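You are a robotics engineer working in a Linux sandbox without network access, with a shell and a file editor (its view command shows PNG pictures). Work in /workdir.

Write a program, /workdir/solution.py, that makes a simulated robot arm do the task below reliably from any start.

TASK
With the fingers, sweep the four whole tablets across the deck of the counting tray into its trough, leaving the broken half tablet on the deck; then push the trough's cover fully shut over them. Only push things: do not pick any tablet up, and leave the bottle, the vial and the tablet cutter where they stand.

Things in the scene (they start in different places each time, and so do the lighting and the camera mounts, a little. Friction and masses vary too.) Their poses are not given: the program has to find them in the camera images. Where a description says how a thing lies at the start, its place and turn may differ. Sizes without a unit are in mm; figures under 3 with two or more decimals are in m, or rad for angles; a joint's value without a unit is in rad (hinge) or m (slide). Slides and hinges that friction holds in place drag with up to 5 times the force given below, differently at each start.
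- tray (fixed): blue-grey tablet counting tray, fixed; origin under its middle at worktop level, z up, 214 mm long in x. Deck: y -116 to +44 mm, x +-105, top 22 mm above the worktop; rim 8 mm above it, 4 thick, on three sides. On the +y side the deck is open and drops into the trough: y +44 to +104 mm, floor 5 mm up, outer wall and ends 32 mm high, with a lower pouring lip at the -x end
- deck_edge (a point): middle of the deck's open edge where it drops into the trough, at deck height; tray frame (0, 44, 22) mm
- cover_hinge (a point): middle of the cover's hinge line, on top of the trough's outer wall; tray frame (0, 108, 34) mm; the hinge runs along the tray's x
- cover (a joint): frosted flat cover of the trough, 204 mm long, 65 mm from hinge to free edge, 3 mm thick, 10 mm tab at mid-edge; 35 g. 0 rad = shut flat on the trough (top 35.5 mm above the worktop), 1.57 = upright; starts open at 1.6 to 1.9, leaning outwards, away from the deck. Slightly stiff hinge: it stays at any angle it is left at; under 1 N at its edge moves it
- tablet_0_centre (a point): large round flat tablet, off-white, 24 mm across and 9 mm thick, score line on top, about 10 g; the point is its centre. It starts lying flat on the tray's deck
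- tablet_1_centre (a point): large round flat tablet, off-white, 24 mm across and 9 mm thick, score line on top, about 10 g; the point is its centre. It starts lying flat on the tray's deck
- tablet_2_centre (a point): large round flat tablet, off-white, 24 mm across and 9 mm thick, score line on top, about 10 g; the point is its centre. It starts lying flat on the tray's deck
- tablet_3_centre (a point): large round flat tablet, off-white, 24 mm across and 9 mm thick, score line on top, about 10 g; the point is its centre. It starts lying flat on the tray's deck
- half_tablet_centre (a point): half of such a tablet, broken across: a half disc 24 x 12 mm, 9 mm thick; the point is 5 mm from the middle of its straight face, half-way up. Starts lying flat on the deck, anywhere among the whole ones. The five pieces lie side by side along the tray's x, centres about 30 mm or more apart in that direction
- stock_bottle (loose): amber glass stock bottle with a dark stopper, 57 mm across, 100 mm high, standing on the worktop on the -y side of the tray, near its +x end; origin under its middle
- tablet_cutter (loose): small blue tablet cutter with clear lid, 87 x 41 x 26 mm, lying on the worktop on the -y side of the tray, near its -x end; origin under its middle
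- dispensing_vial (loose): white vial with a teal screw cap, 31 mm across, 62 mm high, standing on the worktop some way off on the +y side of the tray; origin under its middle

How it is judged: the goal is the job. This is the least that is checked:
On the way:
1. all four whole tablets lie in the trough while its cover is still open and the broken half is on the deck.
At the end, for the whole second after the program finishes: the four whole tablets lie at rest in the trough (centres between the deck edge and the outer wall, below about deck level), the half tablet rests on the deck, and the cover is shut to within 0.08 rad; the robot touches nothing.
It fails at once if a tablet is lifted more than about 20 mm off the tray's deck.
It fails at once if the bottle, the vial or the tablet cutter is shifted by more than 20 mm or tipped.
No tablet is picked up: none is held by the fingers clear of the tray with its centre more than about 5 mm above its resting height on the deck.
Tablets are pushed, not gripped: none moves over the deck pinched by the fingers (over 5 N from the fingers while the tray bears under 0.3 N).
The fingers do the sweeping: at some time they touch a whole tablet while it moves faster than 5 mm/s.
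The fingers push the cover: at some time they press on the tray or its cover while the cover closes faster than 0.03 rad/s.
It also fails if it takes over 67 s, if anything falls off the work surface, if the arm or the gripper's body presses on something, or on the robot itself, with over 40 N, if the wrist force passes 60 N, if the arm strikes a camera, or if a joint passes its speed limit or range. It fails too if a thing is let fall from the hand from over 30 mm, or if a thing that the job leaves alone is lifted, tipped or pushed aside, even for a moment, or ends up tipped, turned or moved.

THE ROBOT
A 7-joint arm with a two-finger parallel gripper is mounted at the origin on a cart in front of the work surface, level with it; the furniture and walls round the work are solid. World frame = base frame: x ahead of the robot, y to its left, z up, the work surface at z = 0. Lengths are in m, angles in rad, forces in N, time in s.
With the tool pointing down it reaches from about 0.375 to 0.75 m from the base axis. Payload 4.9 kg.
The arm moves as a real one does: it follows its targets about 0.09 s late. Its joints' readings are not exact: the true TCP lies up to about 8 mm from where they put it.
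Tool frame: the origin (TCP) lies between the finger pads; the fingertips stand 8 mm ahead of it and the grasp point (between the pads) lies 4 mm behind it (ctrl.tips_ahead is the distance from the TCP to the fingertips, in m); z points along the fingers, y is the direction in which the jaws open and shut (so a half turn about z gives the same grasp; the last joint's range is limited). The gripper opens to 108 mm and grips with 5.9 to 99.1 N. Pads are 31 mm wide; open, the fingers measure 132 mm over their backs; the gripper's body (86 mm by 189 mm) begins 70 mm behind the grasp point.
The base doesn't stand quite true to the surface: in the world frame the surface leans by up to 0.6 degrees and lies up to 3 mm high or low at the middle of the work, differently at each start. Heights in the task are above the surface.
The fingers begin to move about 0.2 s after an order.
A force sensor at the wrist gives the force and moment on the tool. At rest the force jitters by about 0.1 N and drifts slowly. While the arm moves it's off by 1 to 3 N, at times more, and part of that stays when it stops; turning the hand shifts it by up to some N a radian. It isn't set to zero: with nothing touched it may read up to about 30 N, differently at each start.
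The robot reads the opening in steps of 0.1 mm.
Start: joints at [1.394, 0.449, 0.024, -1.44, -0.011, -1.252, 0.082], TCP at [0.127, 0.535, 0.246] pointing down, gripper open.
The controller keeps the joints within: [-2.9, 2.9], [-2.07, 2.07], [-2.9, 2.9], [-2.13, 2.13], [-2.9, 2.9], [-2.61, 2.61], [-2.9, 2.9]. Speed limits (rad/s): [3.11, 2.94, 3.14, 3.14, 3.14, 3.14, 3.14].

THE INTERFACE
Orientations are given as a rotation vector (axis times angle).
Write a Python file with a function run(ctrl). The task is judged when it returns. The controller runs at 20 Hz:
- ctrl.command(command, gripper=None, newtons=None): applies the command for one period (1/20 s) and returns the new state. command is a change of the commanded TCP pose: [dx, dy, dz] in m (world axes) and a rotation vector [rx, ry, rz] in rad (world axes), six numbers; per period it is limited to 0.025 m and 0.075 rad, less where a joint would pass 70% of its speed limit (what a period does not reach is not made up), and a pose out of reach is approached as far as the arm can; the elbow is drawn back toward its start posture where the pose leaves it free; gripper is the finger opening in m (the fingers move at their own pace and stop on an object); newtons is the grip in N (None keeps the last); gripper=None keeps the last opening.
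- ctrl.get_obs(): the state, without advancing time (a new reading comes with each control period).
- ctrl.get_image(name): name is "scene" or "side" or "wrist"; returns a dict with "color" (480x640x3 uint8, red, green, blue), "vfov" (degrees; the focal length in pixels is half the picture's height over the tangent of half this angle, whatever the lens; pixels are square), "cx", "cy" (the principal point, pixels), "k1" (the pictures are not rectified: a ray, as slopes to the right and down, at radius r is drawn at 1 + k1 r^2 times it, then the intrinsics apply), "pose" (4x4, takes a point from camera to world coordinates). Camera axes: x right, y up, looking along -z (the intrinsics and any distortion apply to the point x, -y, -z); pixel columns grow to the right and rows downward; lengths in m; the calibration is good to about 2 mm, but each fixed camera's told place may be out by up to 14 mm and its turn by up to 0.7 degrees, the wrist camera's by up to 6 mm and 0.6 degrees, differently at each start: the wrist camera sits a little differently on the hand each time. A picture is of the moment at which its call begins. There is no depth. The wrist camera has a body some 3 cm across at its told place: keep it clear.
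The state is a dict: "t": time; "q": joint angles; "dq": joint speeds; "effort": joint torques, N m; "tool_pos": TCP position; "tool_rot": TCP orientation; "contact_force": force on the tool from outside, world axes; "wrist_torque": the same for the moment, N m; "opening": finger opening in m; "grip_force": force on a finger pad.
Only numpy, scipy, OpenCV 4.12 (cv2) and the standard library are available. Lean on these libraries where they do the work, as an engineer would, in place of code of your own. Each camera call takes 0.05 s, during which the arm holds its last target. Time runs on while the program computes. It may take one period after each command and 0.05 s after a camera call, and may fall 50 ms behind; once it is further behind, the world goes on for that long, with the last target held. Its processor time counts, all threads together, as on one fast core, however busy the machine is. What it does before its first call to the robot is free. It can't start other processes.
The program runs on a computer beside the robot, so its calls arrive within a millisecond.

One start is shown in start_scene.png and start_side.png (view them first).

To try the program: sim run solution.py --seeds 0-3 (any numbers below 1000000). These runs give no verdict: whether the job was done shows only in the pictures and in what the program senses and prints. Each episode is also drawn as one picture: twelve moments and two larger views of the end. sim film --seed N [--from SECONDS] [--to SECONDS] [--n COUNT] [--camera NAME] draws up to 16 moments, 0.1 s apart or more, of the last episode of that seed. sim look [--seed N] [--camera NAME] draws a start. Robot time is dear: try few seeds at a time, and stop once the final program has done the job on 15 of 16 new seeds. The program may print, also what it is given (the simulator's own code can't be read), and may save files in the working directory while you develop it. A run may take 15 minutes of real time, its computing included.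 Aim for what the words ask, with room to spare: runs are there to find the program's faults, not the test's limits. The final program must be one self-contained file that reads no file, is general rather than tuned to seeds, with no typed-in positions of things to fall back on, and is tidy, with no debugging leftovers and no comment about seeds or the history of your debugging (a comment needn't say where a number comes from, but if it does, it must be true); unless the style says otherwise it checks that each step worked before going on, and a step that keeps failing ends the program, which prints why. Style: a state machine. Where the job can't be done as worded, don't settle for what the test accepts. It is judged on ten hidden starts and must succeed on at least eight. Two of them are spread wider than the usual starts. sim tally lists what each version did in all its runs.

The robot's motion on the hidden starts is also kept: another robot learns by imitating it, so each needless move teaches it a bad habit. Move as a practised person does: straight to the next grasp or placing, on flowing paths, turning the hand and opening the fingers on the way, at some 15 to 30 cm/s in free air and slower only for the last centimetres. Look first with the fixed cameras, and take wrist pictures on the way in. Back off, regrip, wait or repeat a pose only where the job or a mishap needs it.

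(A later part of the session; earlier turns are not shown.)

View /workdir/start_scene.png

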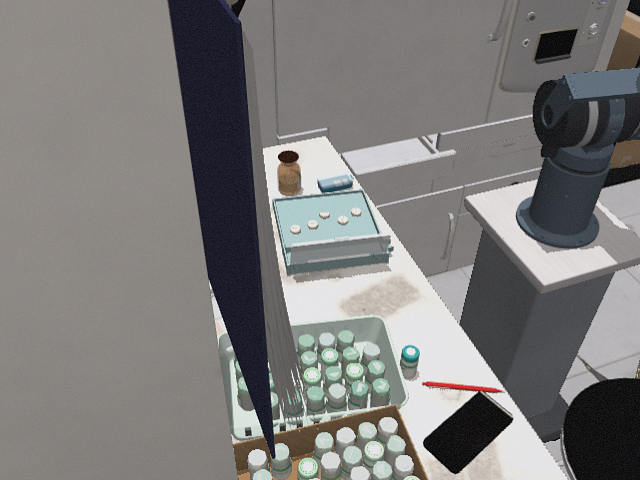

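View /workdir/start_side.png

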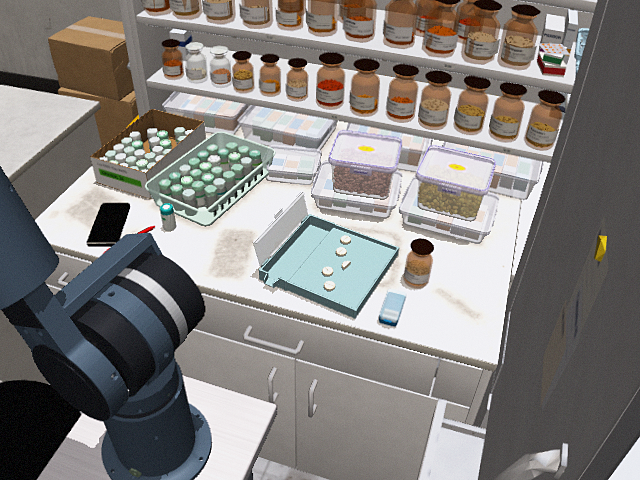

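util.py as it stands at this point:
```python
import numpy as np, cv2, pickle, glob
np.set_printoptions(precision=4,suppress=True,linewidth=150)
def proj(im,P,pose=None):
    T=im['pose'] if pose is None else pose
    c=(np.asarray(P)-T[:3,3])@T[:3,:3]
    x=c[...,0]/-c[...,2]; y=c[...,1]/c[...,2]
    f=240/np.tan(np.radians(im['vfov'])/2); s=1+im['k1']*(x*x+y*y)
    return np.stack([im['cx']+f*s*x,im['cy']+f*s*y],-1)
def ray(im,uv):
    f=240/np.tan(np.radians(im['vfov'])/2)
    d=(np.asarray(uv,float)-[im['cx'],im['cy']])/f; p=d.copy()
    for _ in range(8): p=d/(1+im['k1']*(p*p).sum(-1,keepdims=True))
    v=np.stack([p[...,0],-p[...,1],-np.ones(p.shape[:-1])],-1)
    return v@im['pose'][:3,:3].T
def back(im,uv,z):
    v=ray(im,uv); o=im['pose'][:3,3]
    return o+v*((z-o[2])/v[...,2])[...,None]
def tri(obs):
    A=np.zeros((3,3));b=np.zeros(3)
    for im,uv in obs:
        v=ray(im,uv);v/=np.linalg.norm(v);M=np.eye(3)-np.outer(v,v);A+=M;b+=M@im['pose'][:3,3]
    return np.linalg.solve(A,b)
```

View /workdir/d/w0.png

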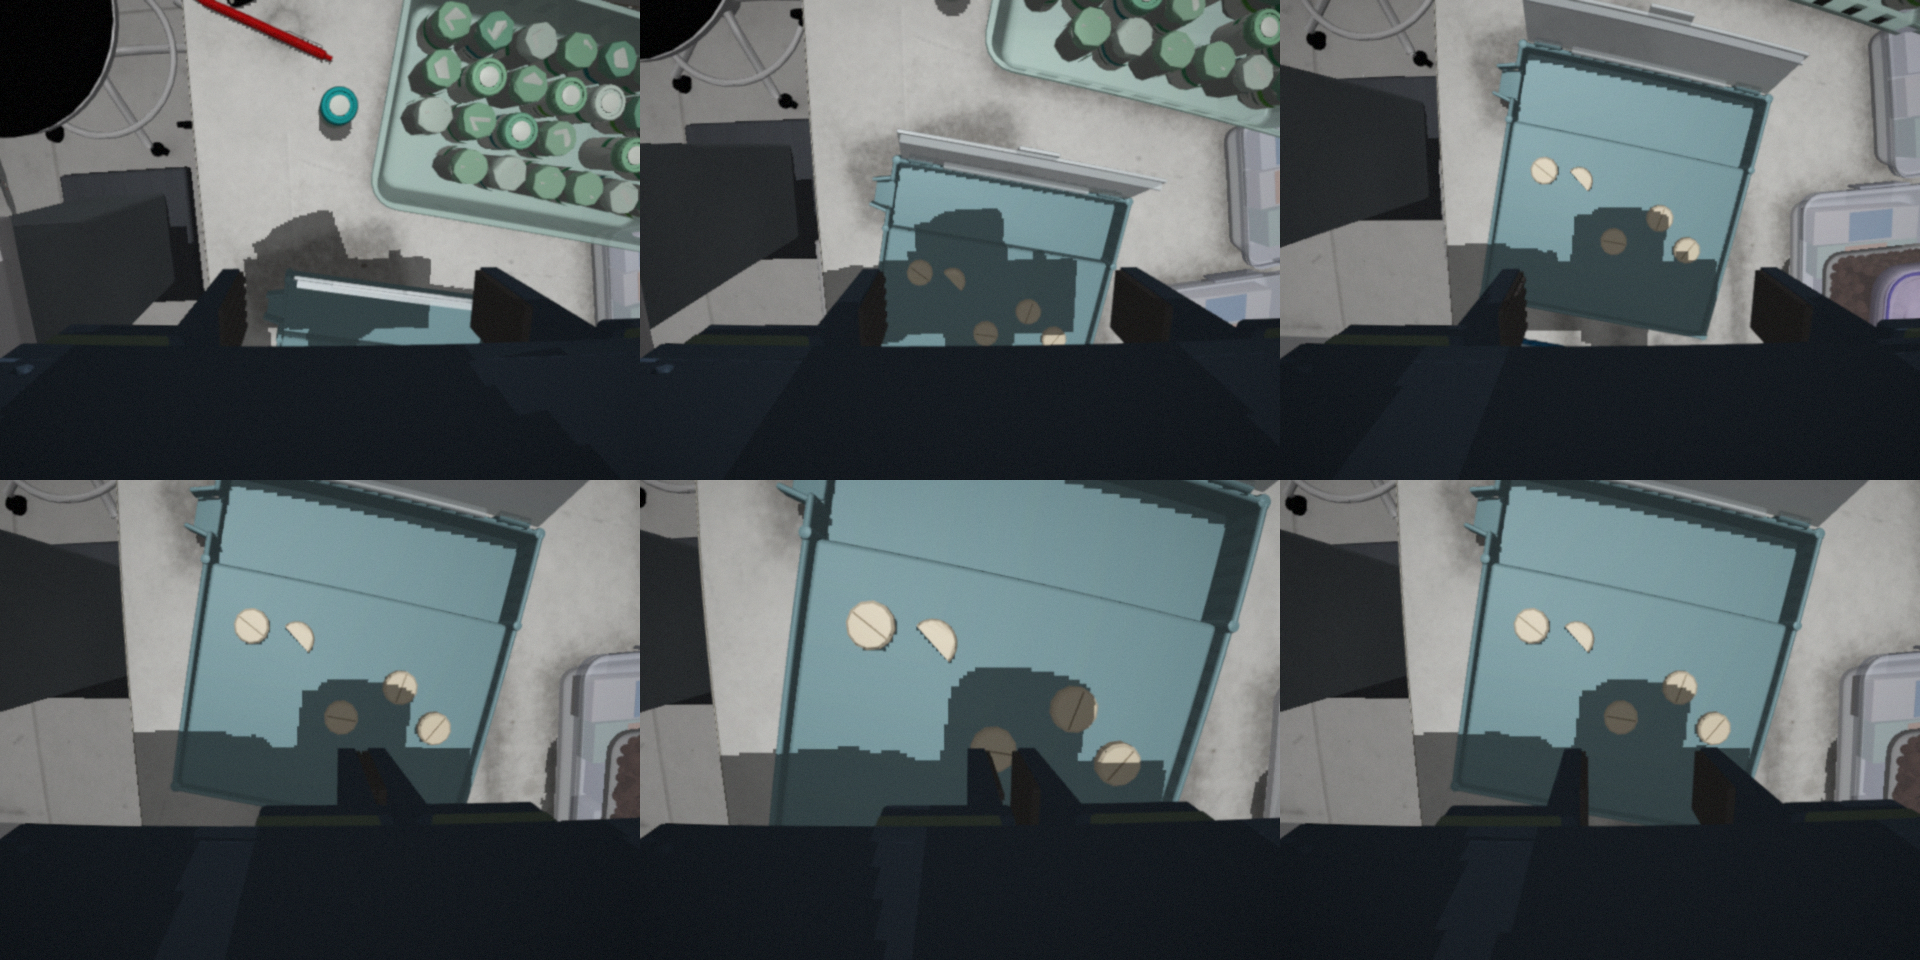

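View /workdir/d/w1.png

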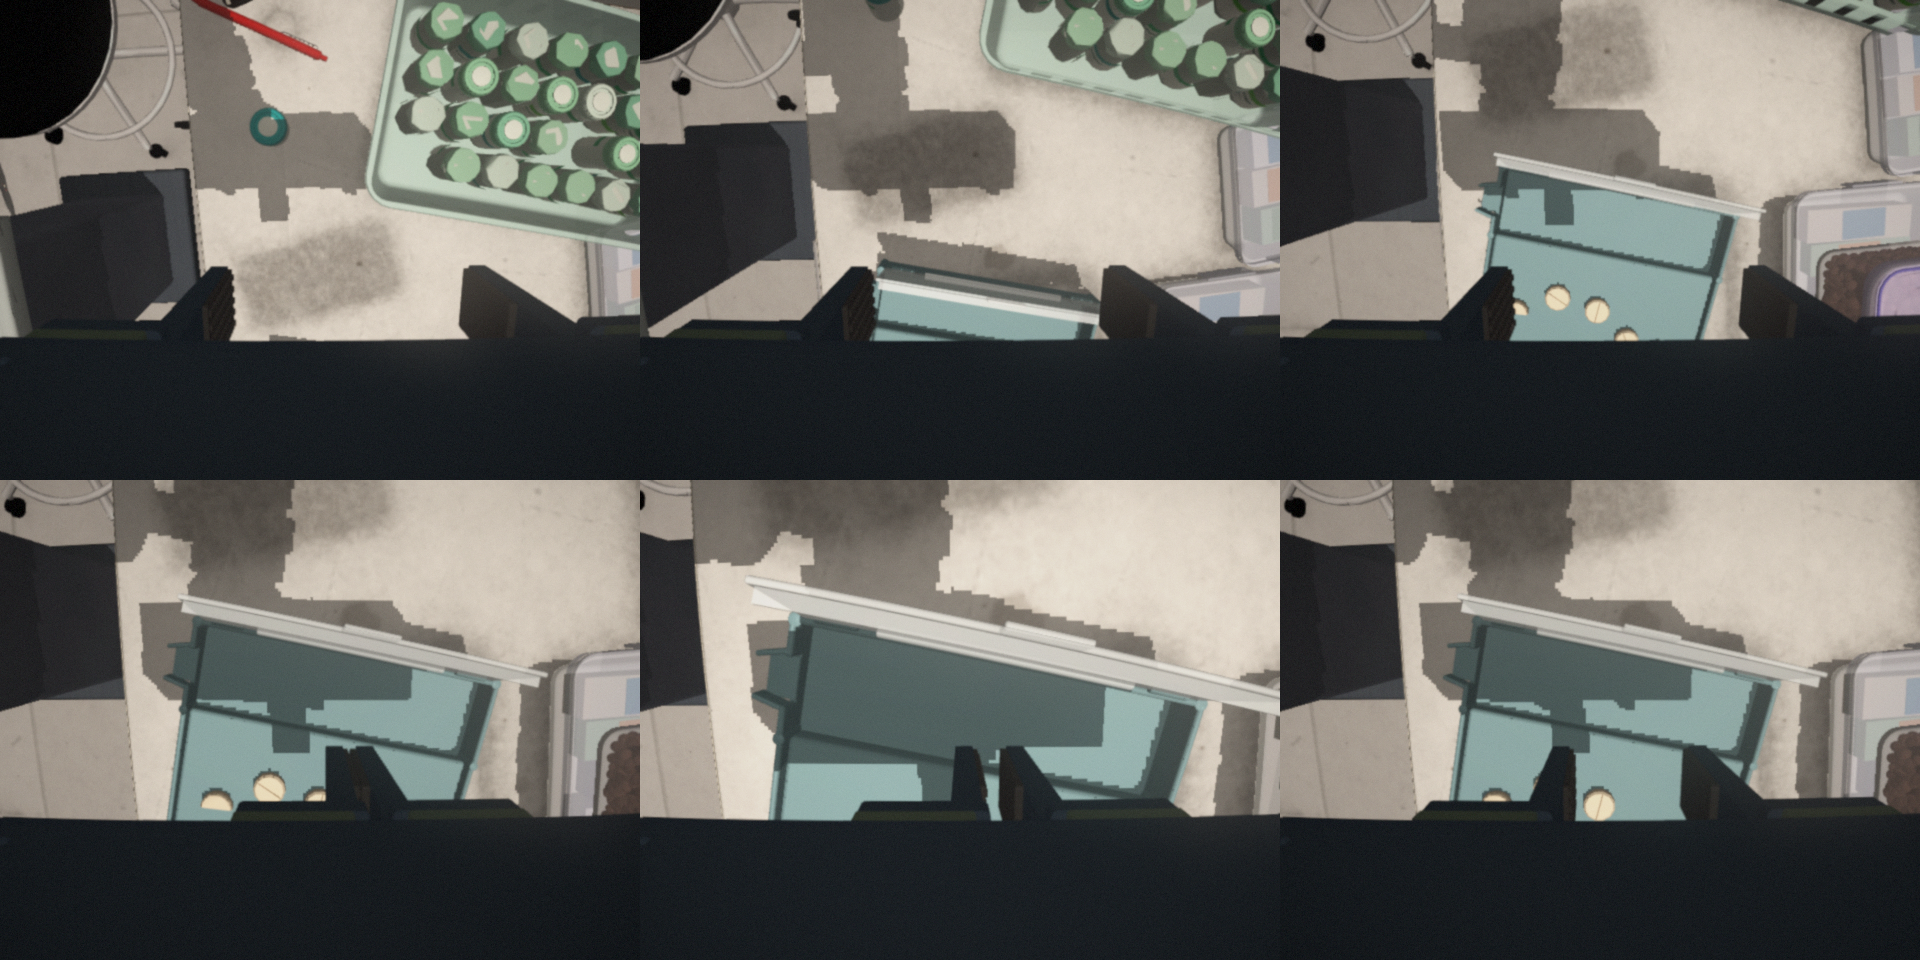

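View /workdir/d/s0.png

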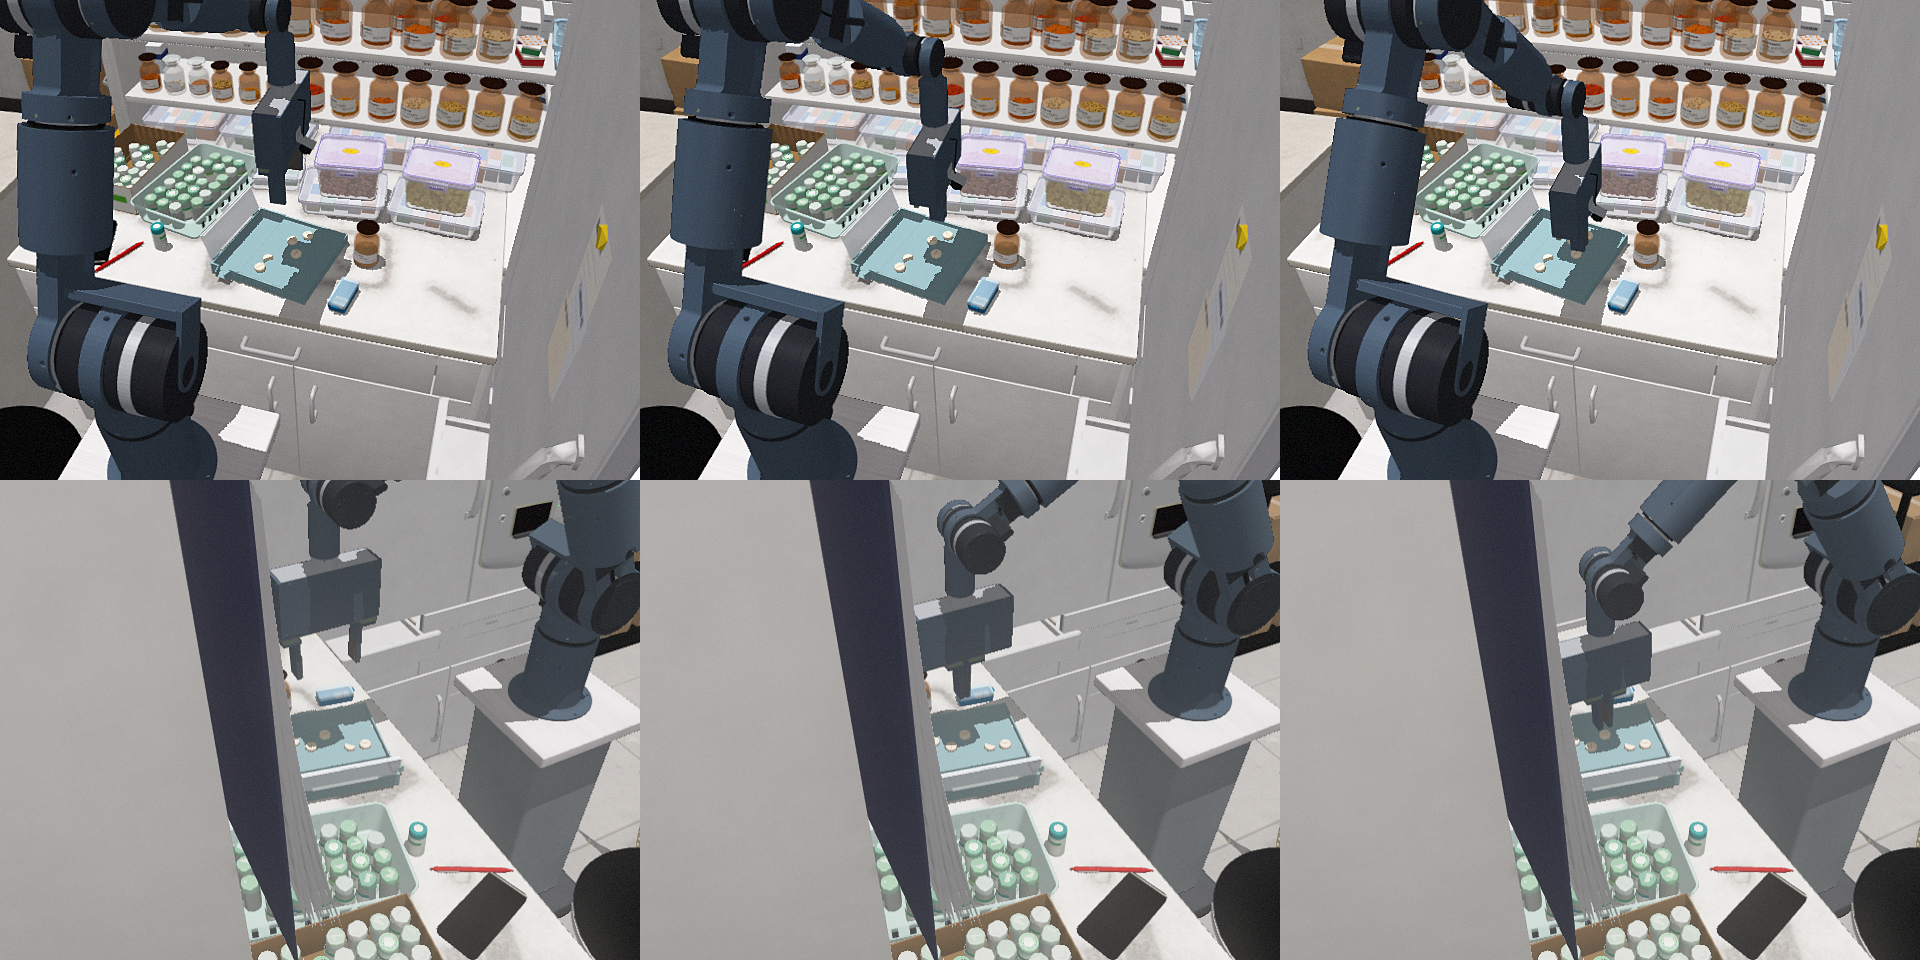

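```bash
cd /workdir; python3 -c "
from util import *
from scipy.spatial.transform import Rotation as R
rows=[]
for k,f in enumerate(['d/p1_4127.pkl','d/p1_3872.pkl']):
    L,I=pickle.load(open(f,'rb'))
    W=[i for i in I if i['name']=='wrist']
    for w in W:
        o=w['obs'];T=np.eye(4);T[:3,:3]=R.from_rotvec(o['tool_rot']).as_matrix();T[:3,3]=o['tool_pos']
        X=np.linalg.inv(T)@w['pose']; print(o['t'],o['opening'],X[:3,3],R.from_matrix(X[:3,:3]).as_rotvec())
    row=[]
    for w,x0,sg in((W[0],170,-1),(W[2],430,1),(W[4],300,0),(W[5],300,0)):
        c=w['color'][245:345,x0:x0+100,::-1]; c=(255*(c/255.)**0.5).astype('u1')
        c=cv2.resize(c,None,fx=5,fy=5,interpolation=cv2.INTER_CUBIC)
        o=w['obs'];Rm=R.from_rotvec(o['tool_rot']).as_matrix()
        for s in(-1,1):
          for y in (0,0.012):
            P=np.array([[0.0155,s*(o['opening']/2+y),z] for z in (0.008,0,-0.02)])@Rm.T+o['tool_pos']
            for u in proj(w,P): cv2.circle(c,(int((u[0]-x0+.5)*5),int((u[1]-245+.5)*5)),2,(0,0,255),-1)
        row.append(c)
    rows.append(np.hstack(row))
cv2.imwrite('d/m.png',np.vstack(rows))
L,I=pickle.load(open('d/p1_4127.pkl','rb'))
W=[i for i in I if i['name']=='wrist']
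cv2.imwrite('d/m2.png',cv2.resize(W[4]['color'][0:340,140:580,::-1],None,fx=4,fy=4,interpolation=cv2.INTER_CUBIC))
S=[i for i in I if i['name']=='side'];C=[i for i in I if i['name']=='scene']
cv2.imwrite('d/m3.png',np.hstack([cv2.resize(S[1]['color'][50:230,220:360,::-1],None,fx=5,fy=5,interpolation=cv2.INTER_CUBIC),cv2.resize(C[1]['color'][40:220,260:400,::-1],None,fx=5,fy=5,interpolation=cv2.INTER_CUBIC)]))
for p,o in L[::4]: print(round(o['t'],2),p,(o['tool_pos']-p)*1e3,o['contact_force']-L[0][1]['contact_force'],o['opening'])
"
```

View /workdir/d/m.png

View /workdir/d/m2.png

View /workdir/d/m3.png

```text
2.1 0.10758300000000001 [ 0.0676 -0.0222 -0.181 ] [2.104  2.1044 0.2361]
2.65 0.10758300000000001 [ 0.0676 -0.0222 -0.181 ] [2.104  2.1044 0.236 ]
3.1 0.10758300000000001 [ 0.0676 -0.0222 -0.181 ] [2.104  2.1045 0.236 ]
4.15 0.10758300000000001 [ 0.0676 -0.0222 -0.181 ] [2.104  2.1045 0.236 ]
6.3 0.00042300000000000004 [ 0.0676 -0.0222 -0.181 ] [2.104  2.1045 0.236 ]
7.85 0.010011 [ 0.0676 -0.0222 -0.181 ] [2.104  2.1045 0.236 ]
9.4 0.050055 [ 0.0676 -0.0222 -0.181 ] [2.1041 2.1044 0.236 ]
2.1 0.10758300000000001 [ 0.0676 -0.0222 -0.181 ] [2.104  2.1045 0.2361]
2.65 0.10758300000000001 [ 0.0676 -0.0222 -0.181 ] [2.104  2.1045 0.236 ]
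3.1 0.10758300000000001 [ 0.0676 -0.0222 -0.181 ] [2.1041 2.1044 0.2361]
4.15 0.10758300000000001 [ 0.0676 -0.0222 -0.181 ] [2.104  2.1044 0.236 ]
6.3 0.00042300000000000004 [ 0.0676 -0.0222 -0.181 ] [2.1041 2.1044 0.2361]
7.85 0.010011 [ 0.0676 -0.0222 -0.181 ] [2.1041 2.1044 0.2361]
9.4 0.050055 [ 0.0676 -0.0222 -0.181 ] [2.1041 2.1044 0.2361]
0.15 [0.1273 0.535  0.2461] [-0.4421  0.1557  0.0037] [0. 0. 0.] 0.10758300000000001
0.35 [0.1376 0.5317 0.2462] [-6.4855  2.3662 -0.0332] [-0.6618  0.7827  0.2854] 0.10758300000000001
0.55 [0.16   0.5239 0.2464] [-10.5308   4.0743   0.262 ] [-0.5684  0.3461 -0.6832] 0.10758300000000001
0.75 [0.1917 0.5111 0.2465] [-13.9096   6.0728   0.3839] [-1.3651 -0.3109  0.4973] 0.10758300000000001
0.95 [0.23   0.4927 0.2465] [-16.361    8.5732   0.452 ] [-0.7076 -0.3549 -0.4542] 0.10758300000000001
1.15 [0.272  0.4679 0.2462] [-17.6293  11.3453   0.5959] [ 0.1599  0.3394 -0.0186] 0.10758300000000001
1.35 [0.3152 0.4361 0.2455] [-17.8073  14.2739   0.7601] [-0.5608  0.9697 -1.0496] 0.10758300000000001
1.55 [0.3573 0.3972 0.2443] [-17.0871  17.2717   0.9865] [-0.2582  0.8831  0.2053] 0.10758300000000001
1.75 [0.3963 0.3515 0.2426] [-15.5933  20.0857   1.21  ] [-0.1273  0.9554 -0.2781] 0.10758300000000001
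1.95 [0.4308 0.2997 0.2403] [-13.5591  22.5038   1.4577] [ 1.0097  0.2691 -0.3955] 0.10758300000000001
2.2 [0.46   0.2432 0.2377] [-6.435  14.2386  1.363 ] [-0.4686 -1.3173  0.2313] 0.10758300000000001
2.4 [0.4833 0.1838 0.2346] [-9.1535 26.1766  1.8282] [-0.0811  0.1654 -0.6181] 0.10758300000000001
2.6 [0.501  0.1242 0.2314] [-6.4117 24.902   2.5721] [-0.4528 -0.6612 -0.1066] 0.10758300000000001
2.85 [0.5136 0.0671 0.2282] [-4.497  23.3523  2.6838] [-0.1128  0.8716  0.5913] 0.10758300000000001
3.05 [0.5217 0.0158 0.2252] [-3.419  20.3537  2.2541] [-0.2855 -0.9888  0.7402] 0.10758300000000001
3.3 [ 0.5266 -0.0263  0.2227] [-2.276  15.4022  1.9639] [-0.2411  0.4639 -0.1858] 0.10758300000000001
3.5 [ 0.5291 -0.0558  0.2209] [-1.3764  9.7672  1.5744] [ 0.0725 -0.2026 -0.5365] 0.10758300000000001
3.7 [ 0.53   -0.0694  0.22  ] [-0.3707  3.2836  0.8031] [-0.3376 -0.6433  0.0531] 0.10758300000000001
3.9 [ 0.53 -0.07  0.22] [0.1625 0.2668 0.2579] [-0.31   -0.1769 -0.1912] 0.10758300000000001
4.1 [ 0.53 -0.07  0.22] [0.4275 0.7347 0.1421] [-0.4136  0.0645  0.0114] 0.10758300000000001
4.45 [ 0.53   -0.0712  0.2151] [0.0946 1.0185 4.3434] [-0.2281  0.3732  0.2326] 0.10758300000000001
4.65 [ 0.53   -0.0756  0.1975] [0.261  2.2428 9.6123] [-0.0457  0.102   0.1729] 0.093201
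4.85 [ 0.53   -0.0815  0.174 ] [-0.0713  2.177  10.2912] [-0.213  -0.438  -0.2053] 0.06711600000000001
5.05 [ 0.53   -0.0869  0.1525] [-0.1689  1.9002  8.4821] [-0.3345 -0.2188 -0.2755] 0.040608000000000005
5.25 [ 0.53   -0.0899  0.1406] [-0.2379  0.8232  3.6103] [-0.3567 -0.7921 -0.2614] 0.014241000000000002
5.45 [ 0.53 -0.09  0.14] [0.0134 0.3686 0.0854] [-0.3932  0.0808  0.1654] 0.00042300000000000004
5.65 [ 0.53 -0.09  0.14] [0.0968 0.3239 0.1239] [-0.466   0.1199  0.1551] 0.00042300000000000004
5.85 [ 0.53 -0.09  0.14] [0.0857 0.1566 0.3248] [-0.313   0.0207 -0.0208] 0.00042300000000000004
6.05 [ 0.53 -0.09  0.14] [0.0661 0.0867 0.3567] [-0.342   0.0005  0.0647] 0.00042300000000000004
6.25 [ 0.53 -0.09  0.14] [0.0445 0.0665 0.3602] [-0.3405  0.0993  0.027 ] 0.00042300000000000004
6.6 [ 0.53   -0.09    0.1351] [ 0.4177 -0.0483  4.6117] [-0.434  -0.1008  0.579 ] 0.00042300000000000004
6.8 [ 0.53   -0.09    0.1175] [0.4356 0.0136 9.5796] [-0.59   -0.159   0.2583] 0.009165000000000001
7.0 [ 0.53  -0.09   0.094] [-0.0468 -0.1951 10.2306] [-0.3671  0.128   0.2703] 0.010011
7.2 [ 0.53   -0.09    0.0725] [-0.178  -0.0509  8.4094] [-0.5334  0.1396 -0.0376] 0.010011
7.4 [ 0.53   -0.09    0.0606] [-0.2806  0.031   3.5763] [-0.3886  0.151   0.0001] 0.010011
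7.6 [ 0.53 -0.09  0.06] [-0.0402  0.1535  0.1636] [-0.2382  0.0998 -0.0608] 0.010011
7.8 [ 0.53 -0.09  0.06] [0.0073 0.293  0.0938] [-0.0765  0.272   0.0409] 0.010011
8.15 [ 0.53   -0.09    0.0649] [-0.2223  0.1154 -3.6642] [-0.3886 -0.0307 -0.5502] 0.010011
8.35 [ 0.53   -0.09    0.0825] [-0.3822  0.1175 -8.4365] [-0.7729 -0.613   0.0622] 0.024252000000000003
8.55 [ 0.53  -0.09   0.106] [ 0.202   0.0361 -9.2803] [-0.2143 -0.1937 -0.2867] 0.047799
8.75 [ 0.53   -0.09    0.1275] [ 0.3235  0.0177 -7.6345] [0.2411 0.2231 0.3151] 0.04991400000000001
8.95 [ 0.53   -0.09    0.1394] [ 0.3319  0.0176 -2.9245] [-1.0794 -0.3458  0.2686] 0.050055
9.15 [ 0.53 -0.09  0.14] [0.1105 0.0566 0.3894] [-0.4349 -0.0792  0.0353] 0.050055
9.35 [ 0.53 -0.09  0.14] [0.1491 0.054  0.3302] [-0.3556 -0.075  -0.0539] 0.050055
```

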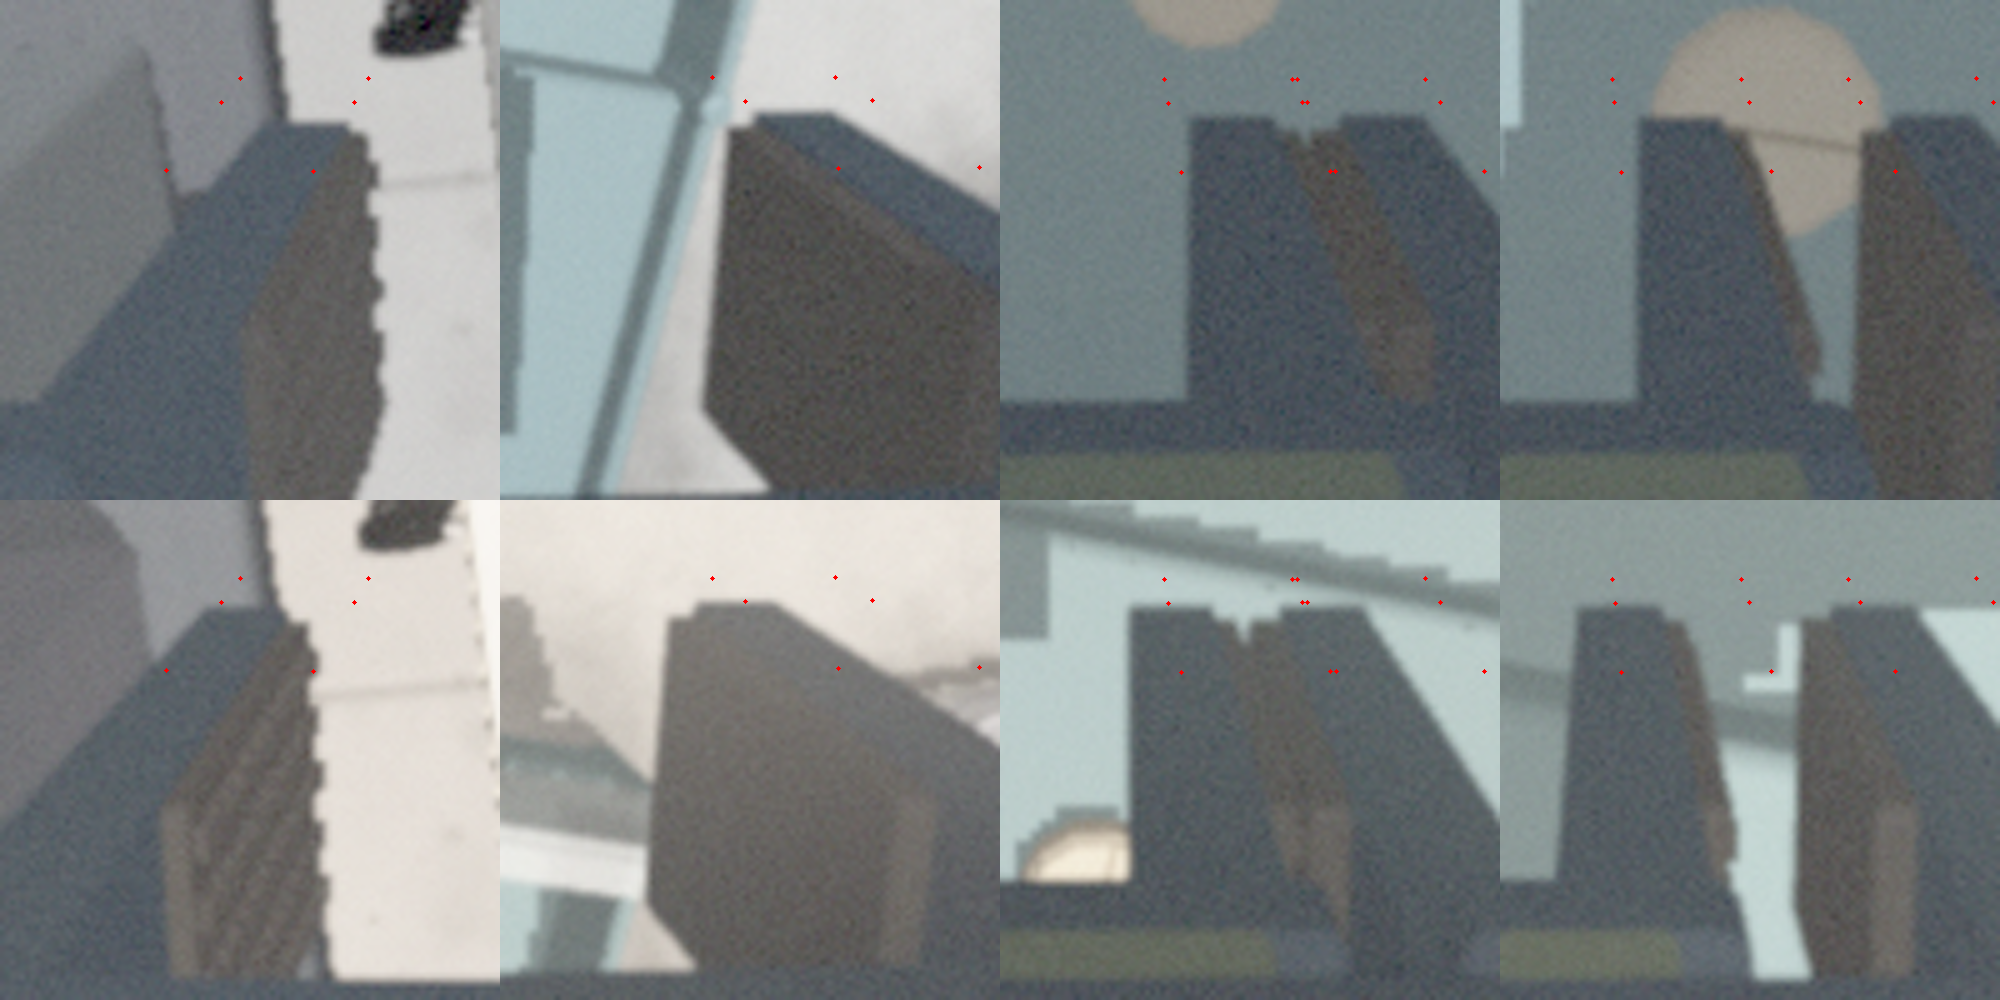

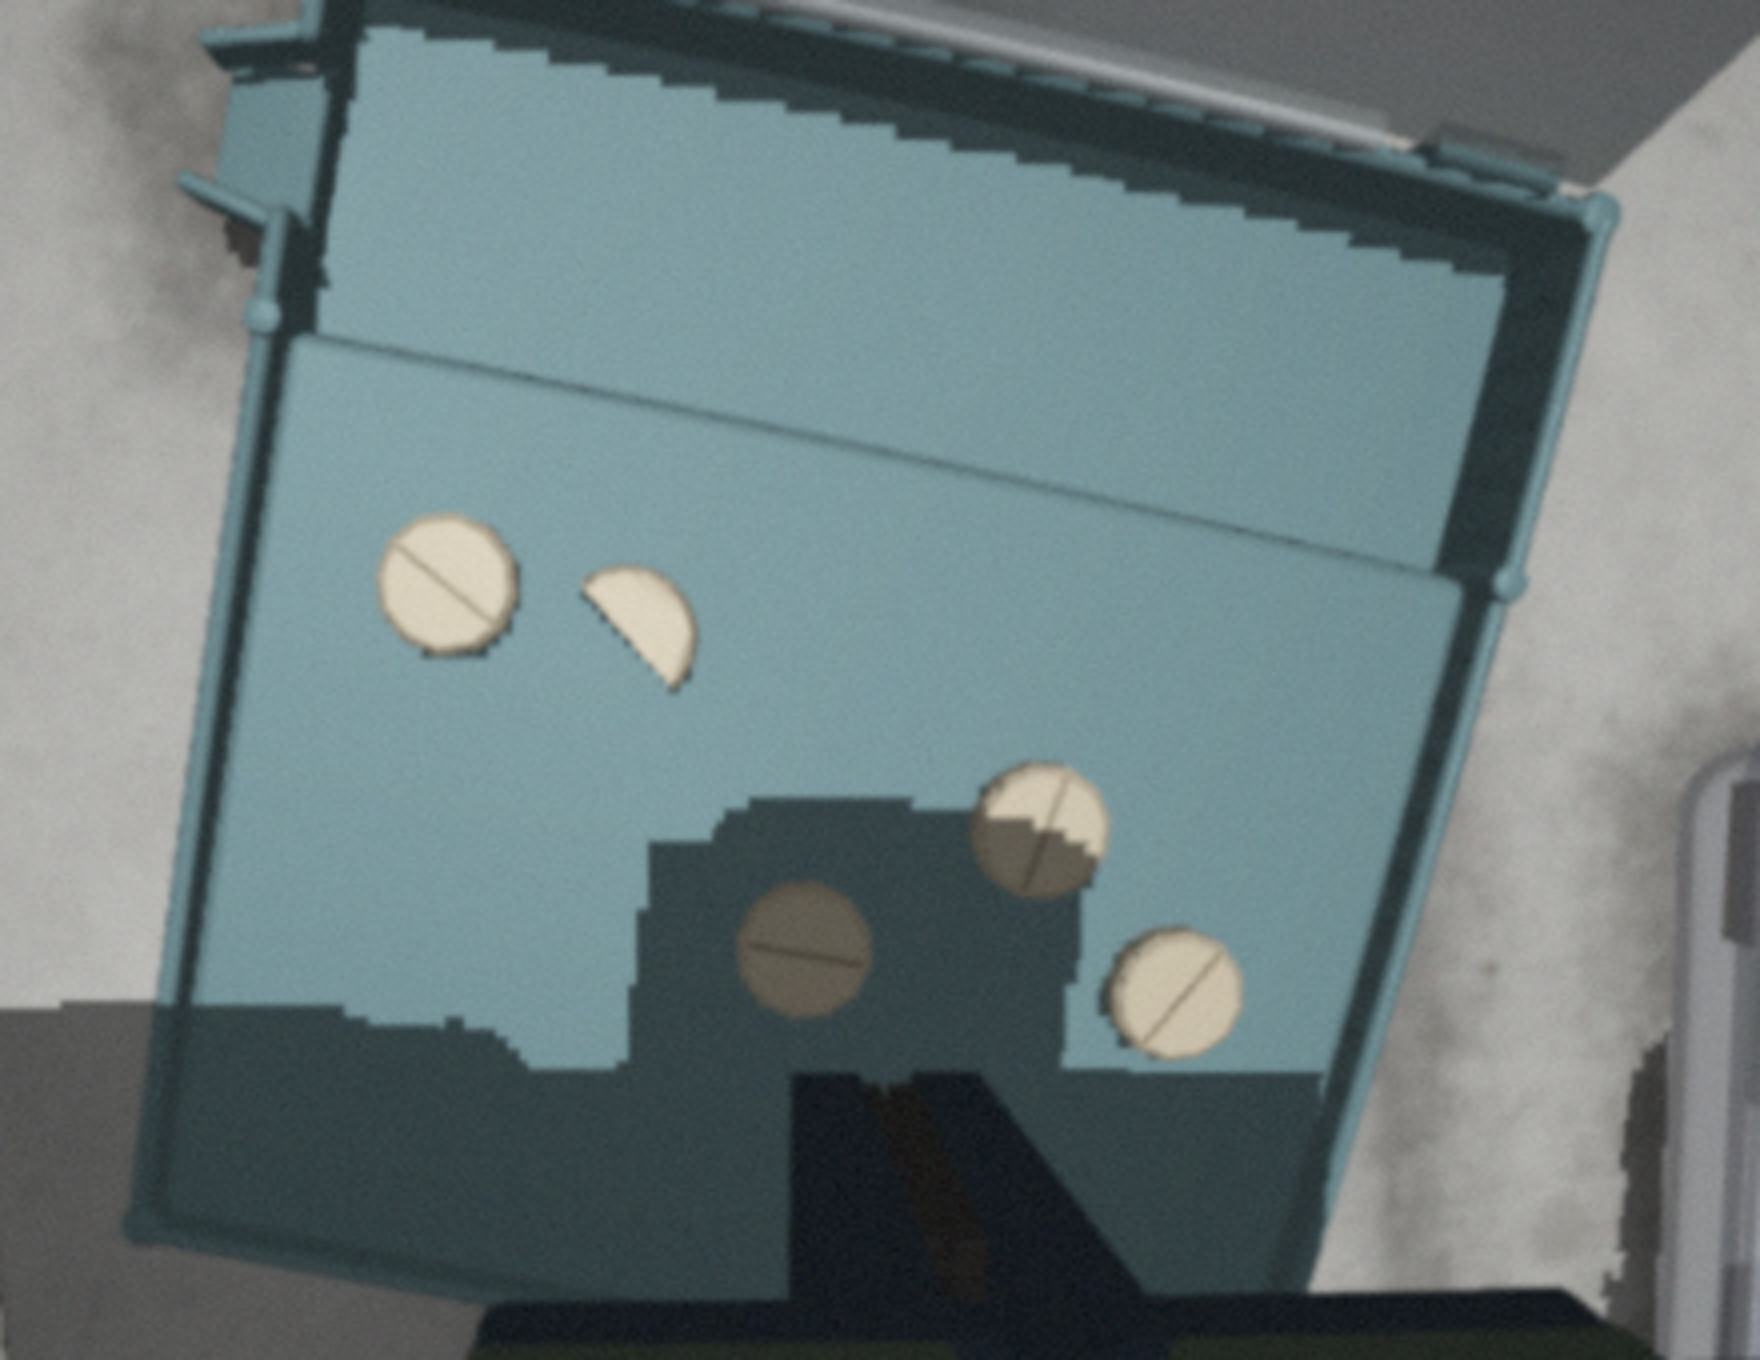

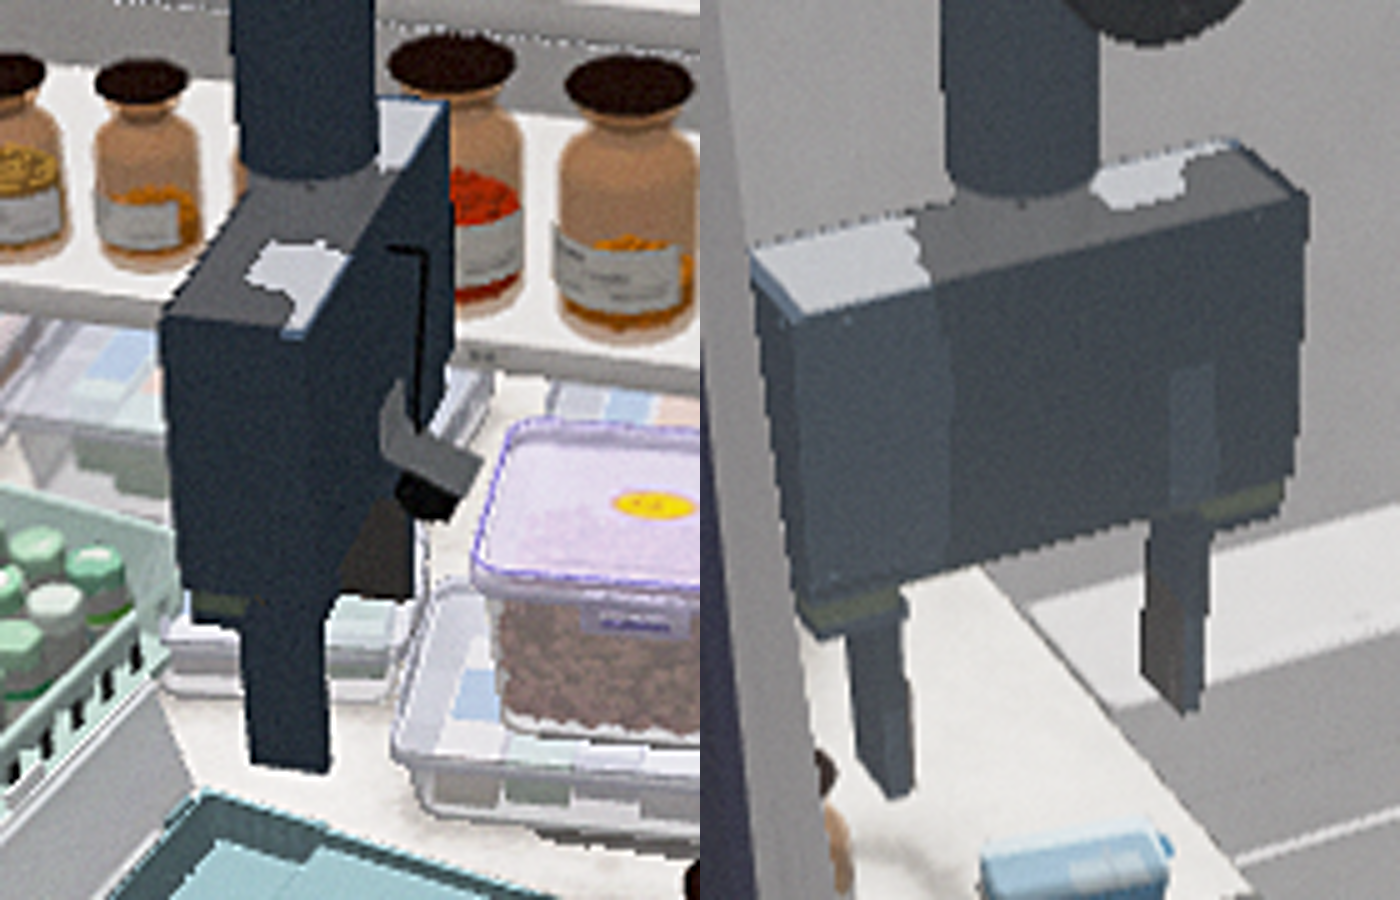

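```bash
cd /workdir; python3 -c "
from util import *
L,I=pickle.load(open('d/p1_4127.pkl','rb'))
L2,I2=pickle.load(open('d/p1_3872.pkl','rb'))
W=[i for i in I if i['name']=='wrist'];S=[i for i in I if i['name']=='side'];C=[i for i in I if i['name']=='scene']
def crop(im,x0,y0,w,h,k):
    c=cv2.resize(im['color'][y0:y0+h,x0:x0+w,::-1],None,fx=k,fy=k,interpolation=cv2.INTER_CUBIC)
    for x in range((x0+19)//20*20,x0+w,20): cv2.putText(c,str(x),(int((x-x0+.5)*k),12),0,0.4,(0,0,255));cv2.line(c,(int((x-x0+.5)*k),0),(int((x-x0+.5)*k),2000),(0,0,255))
    for y in range((y0+19)//20*20,y0+h,20): cv2.putText(c,str(y),(0,int((y-y0+.5)*k)),0,0.4,(0,0,255));cv2.line(c,(0,int((y-y0+.5)*k)),(2000,int((y-y0+.5)*k)),(0,0,255))
    return c
cv2.imwrite('d/m.png',np.hstack([crop(S[0],200,110,220,180,5),crop(W[3],480,160,160,180,5)]))
cv2.imwrite('d/m2.png',np.vstack([crop(W[3],200,0,350,130,5),crop([i for i in I2 if i['name']=='wrist'][5],100,70,350,150,5)]))
"
```

View /workdir/d/m.png

View /workdir/d/m2.png

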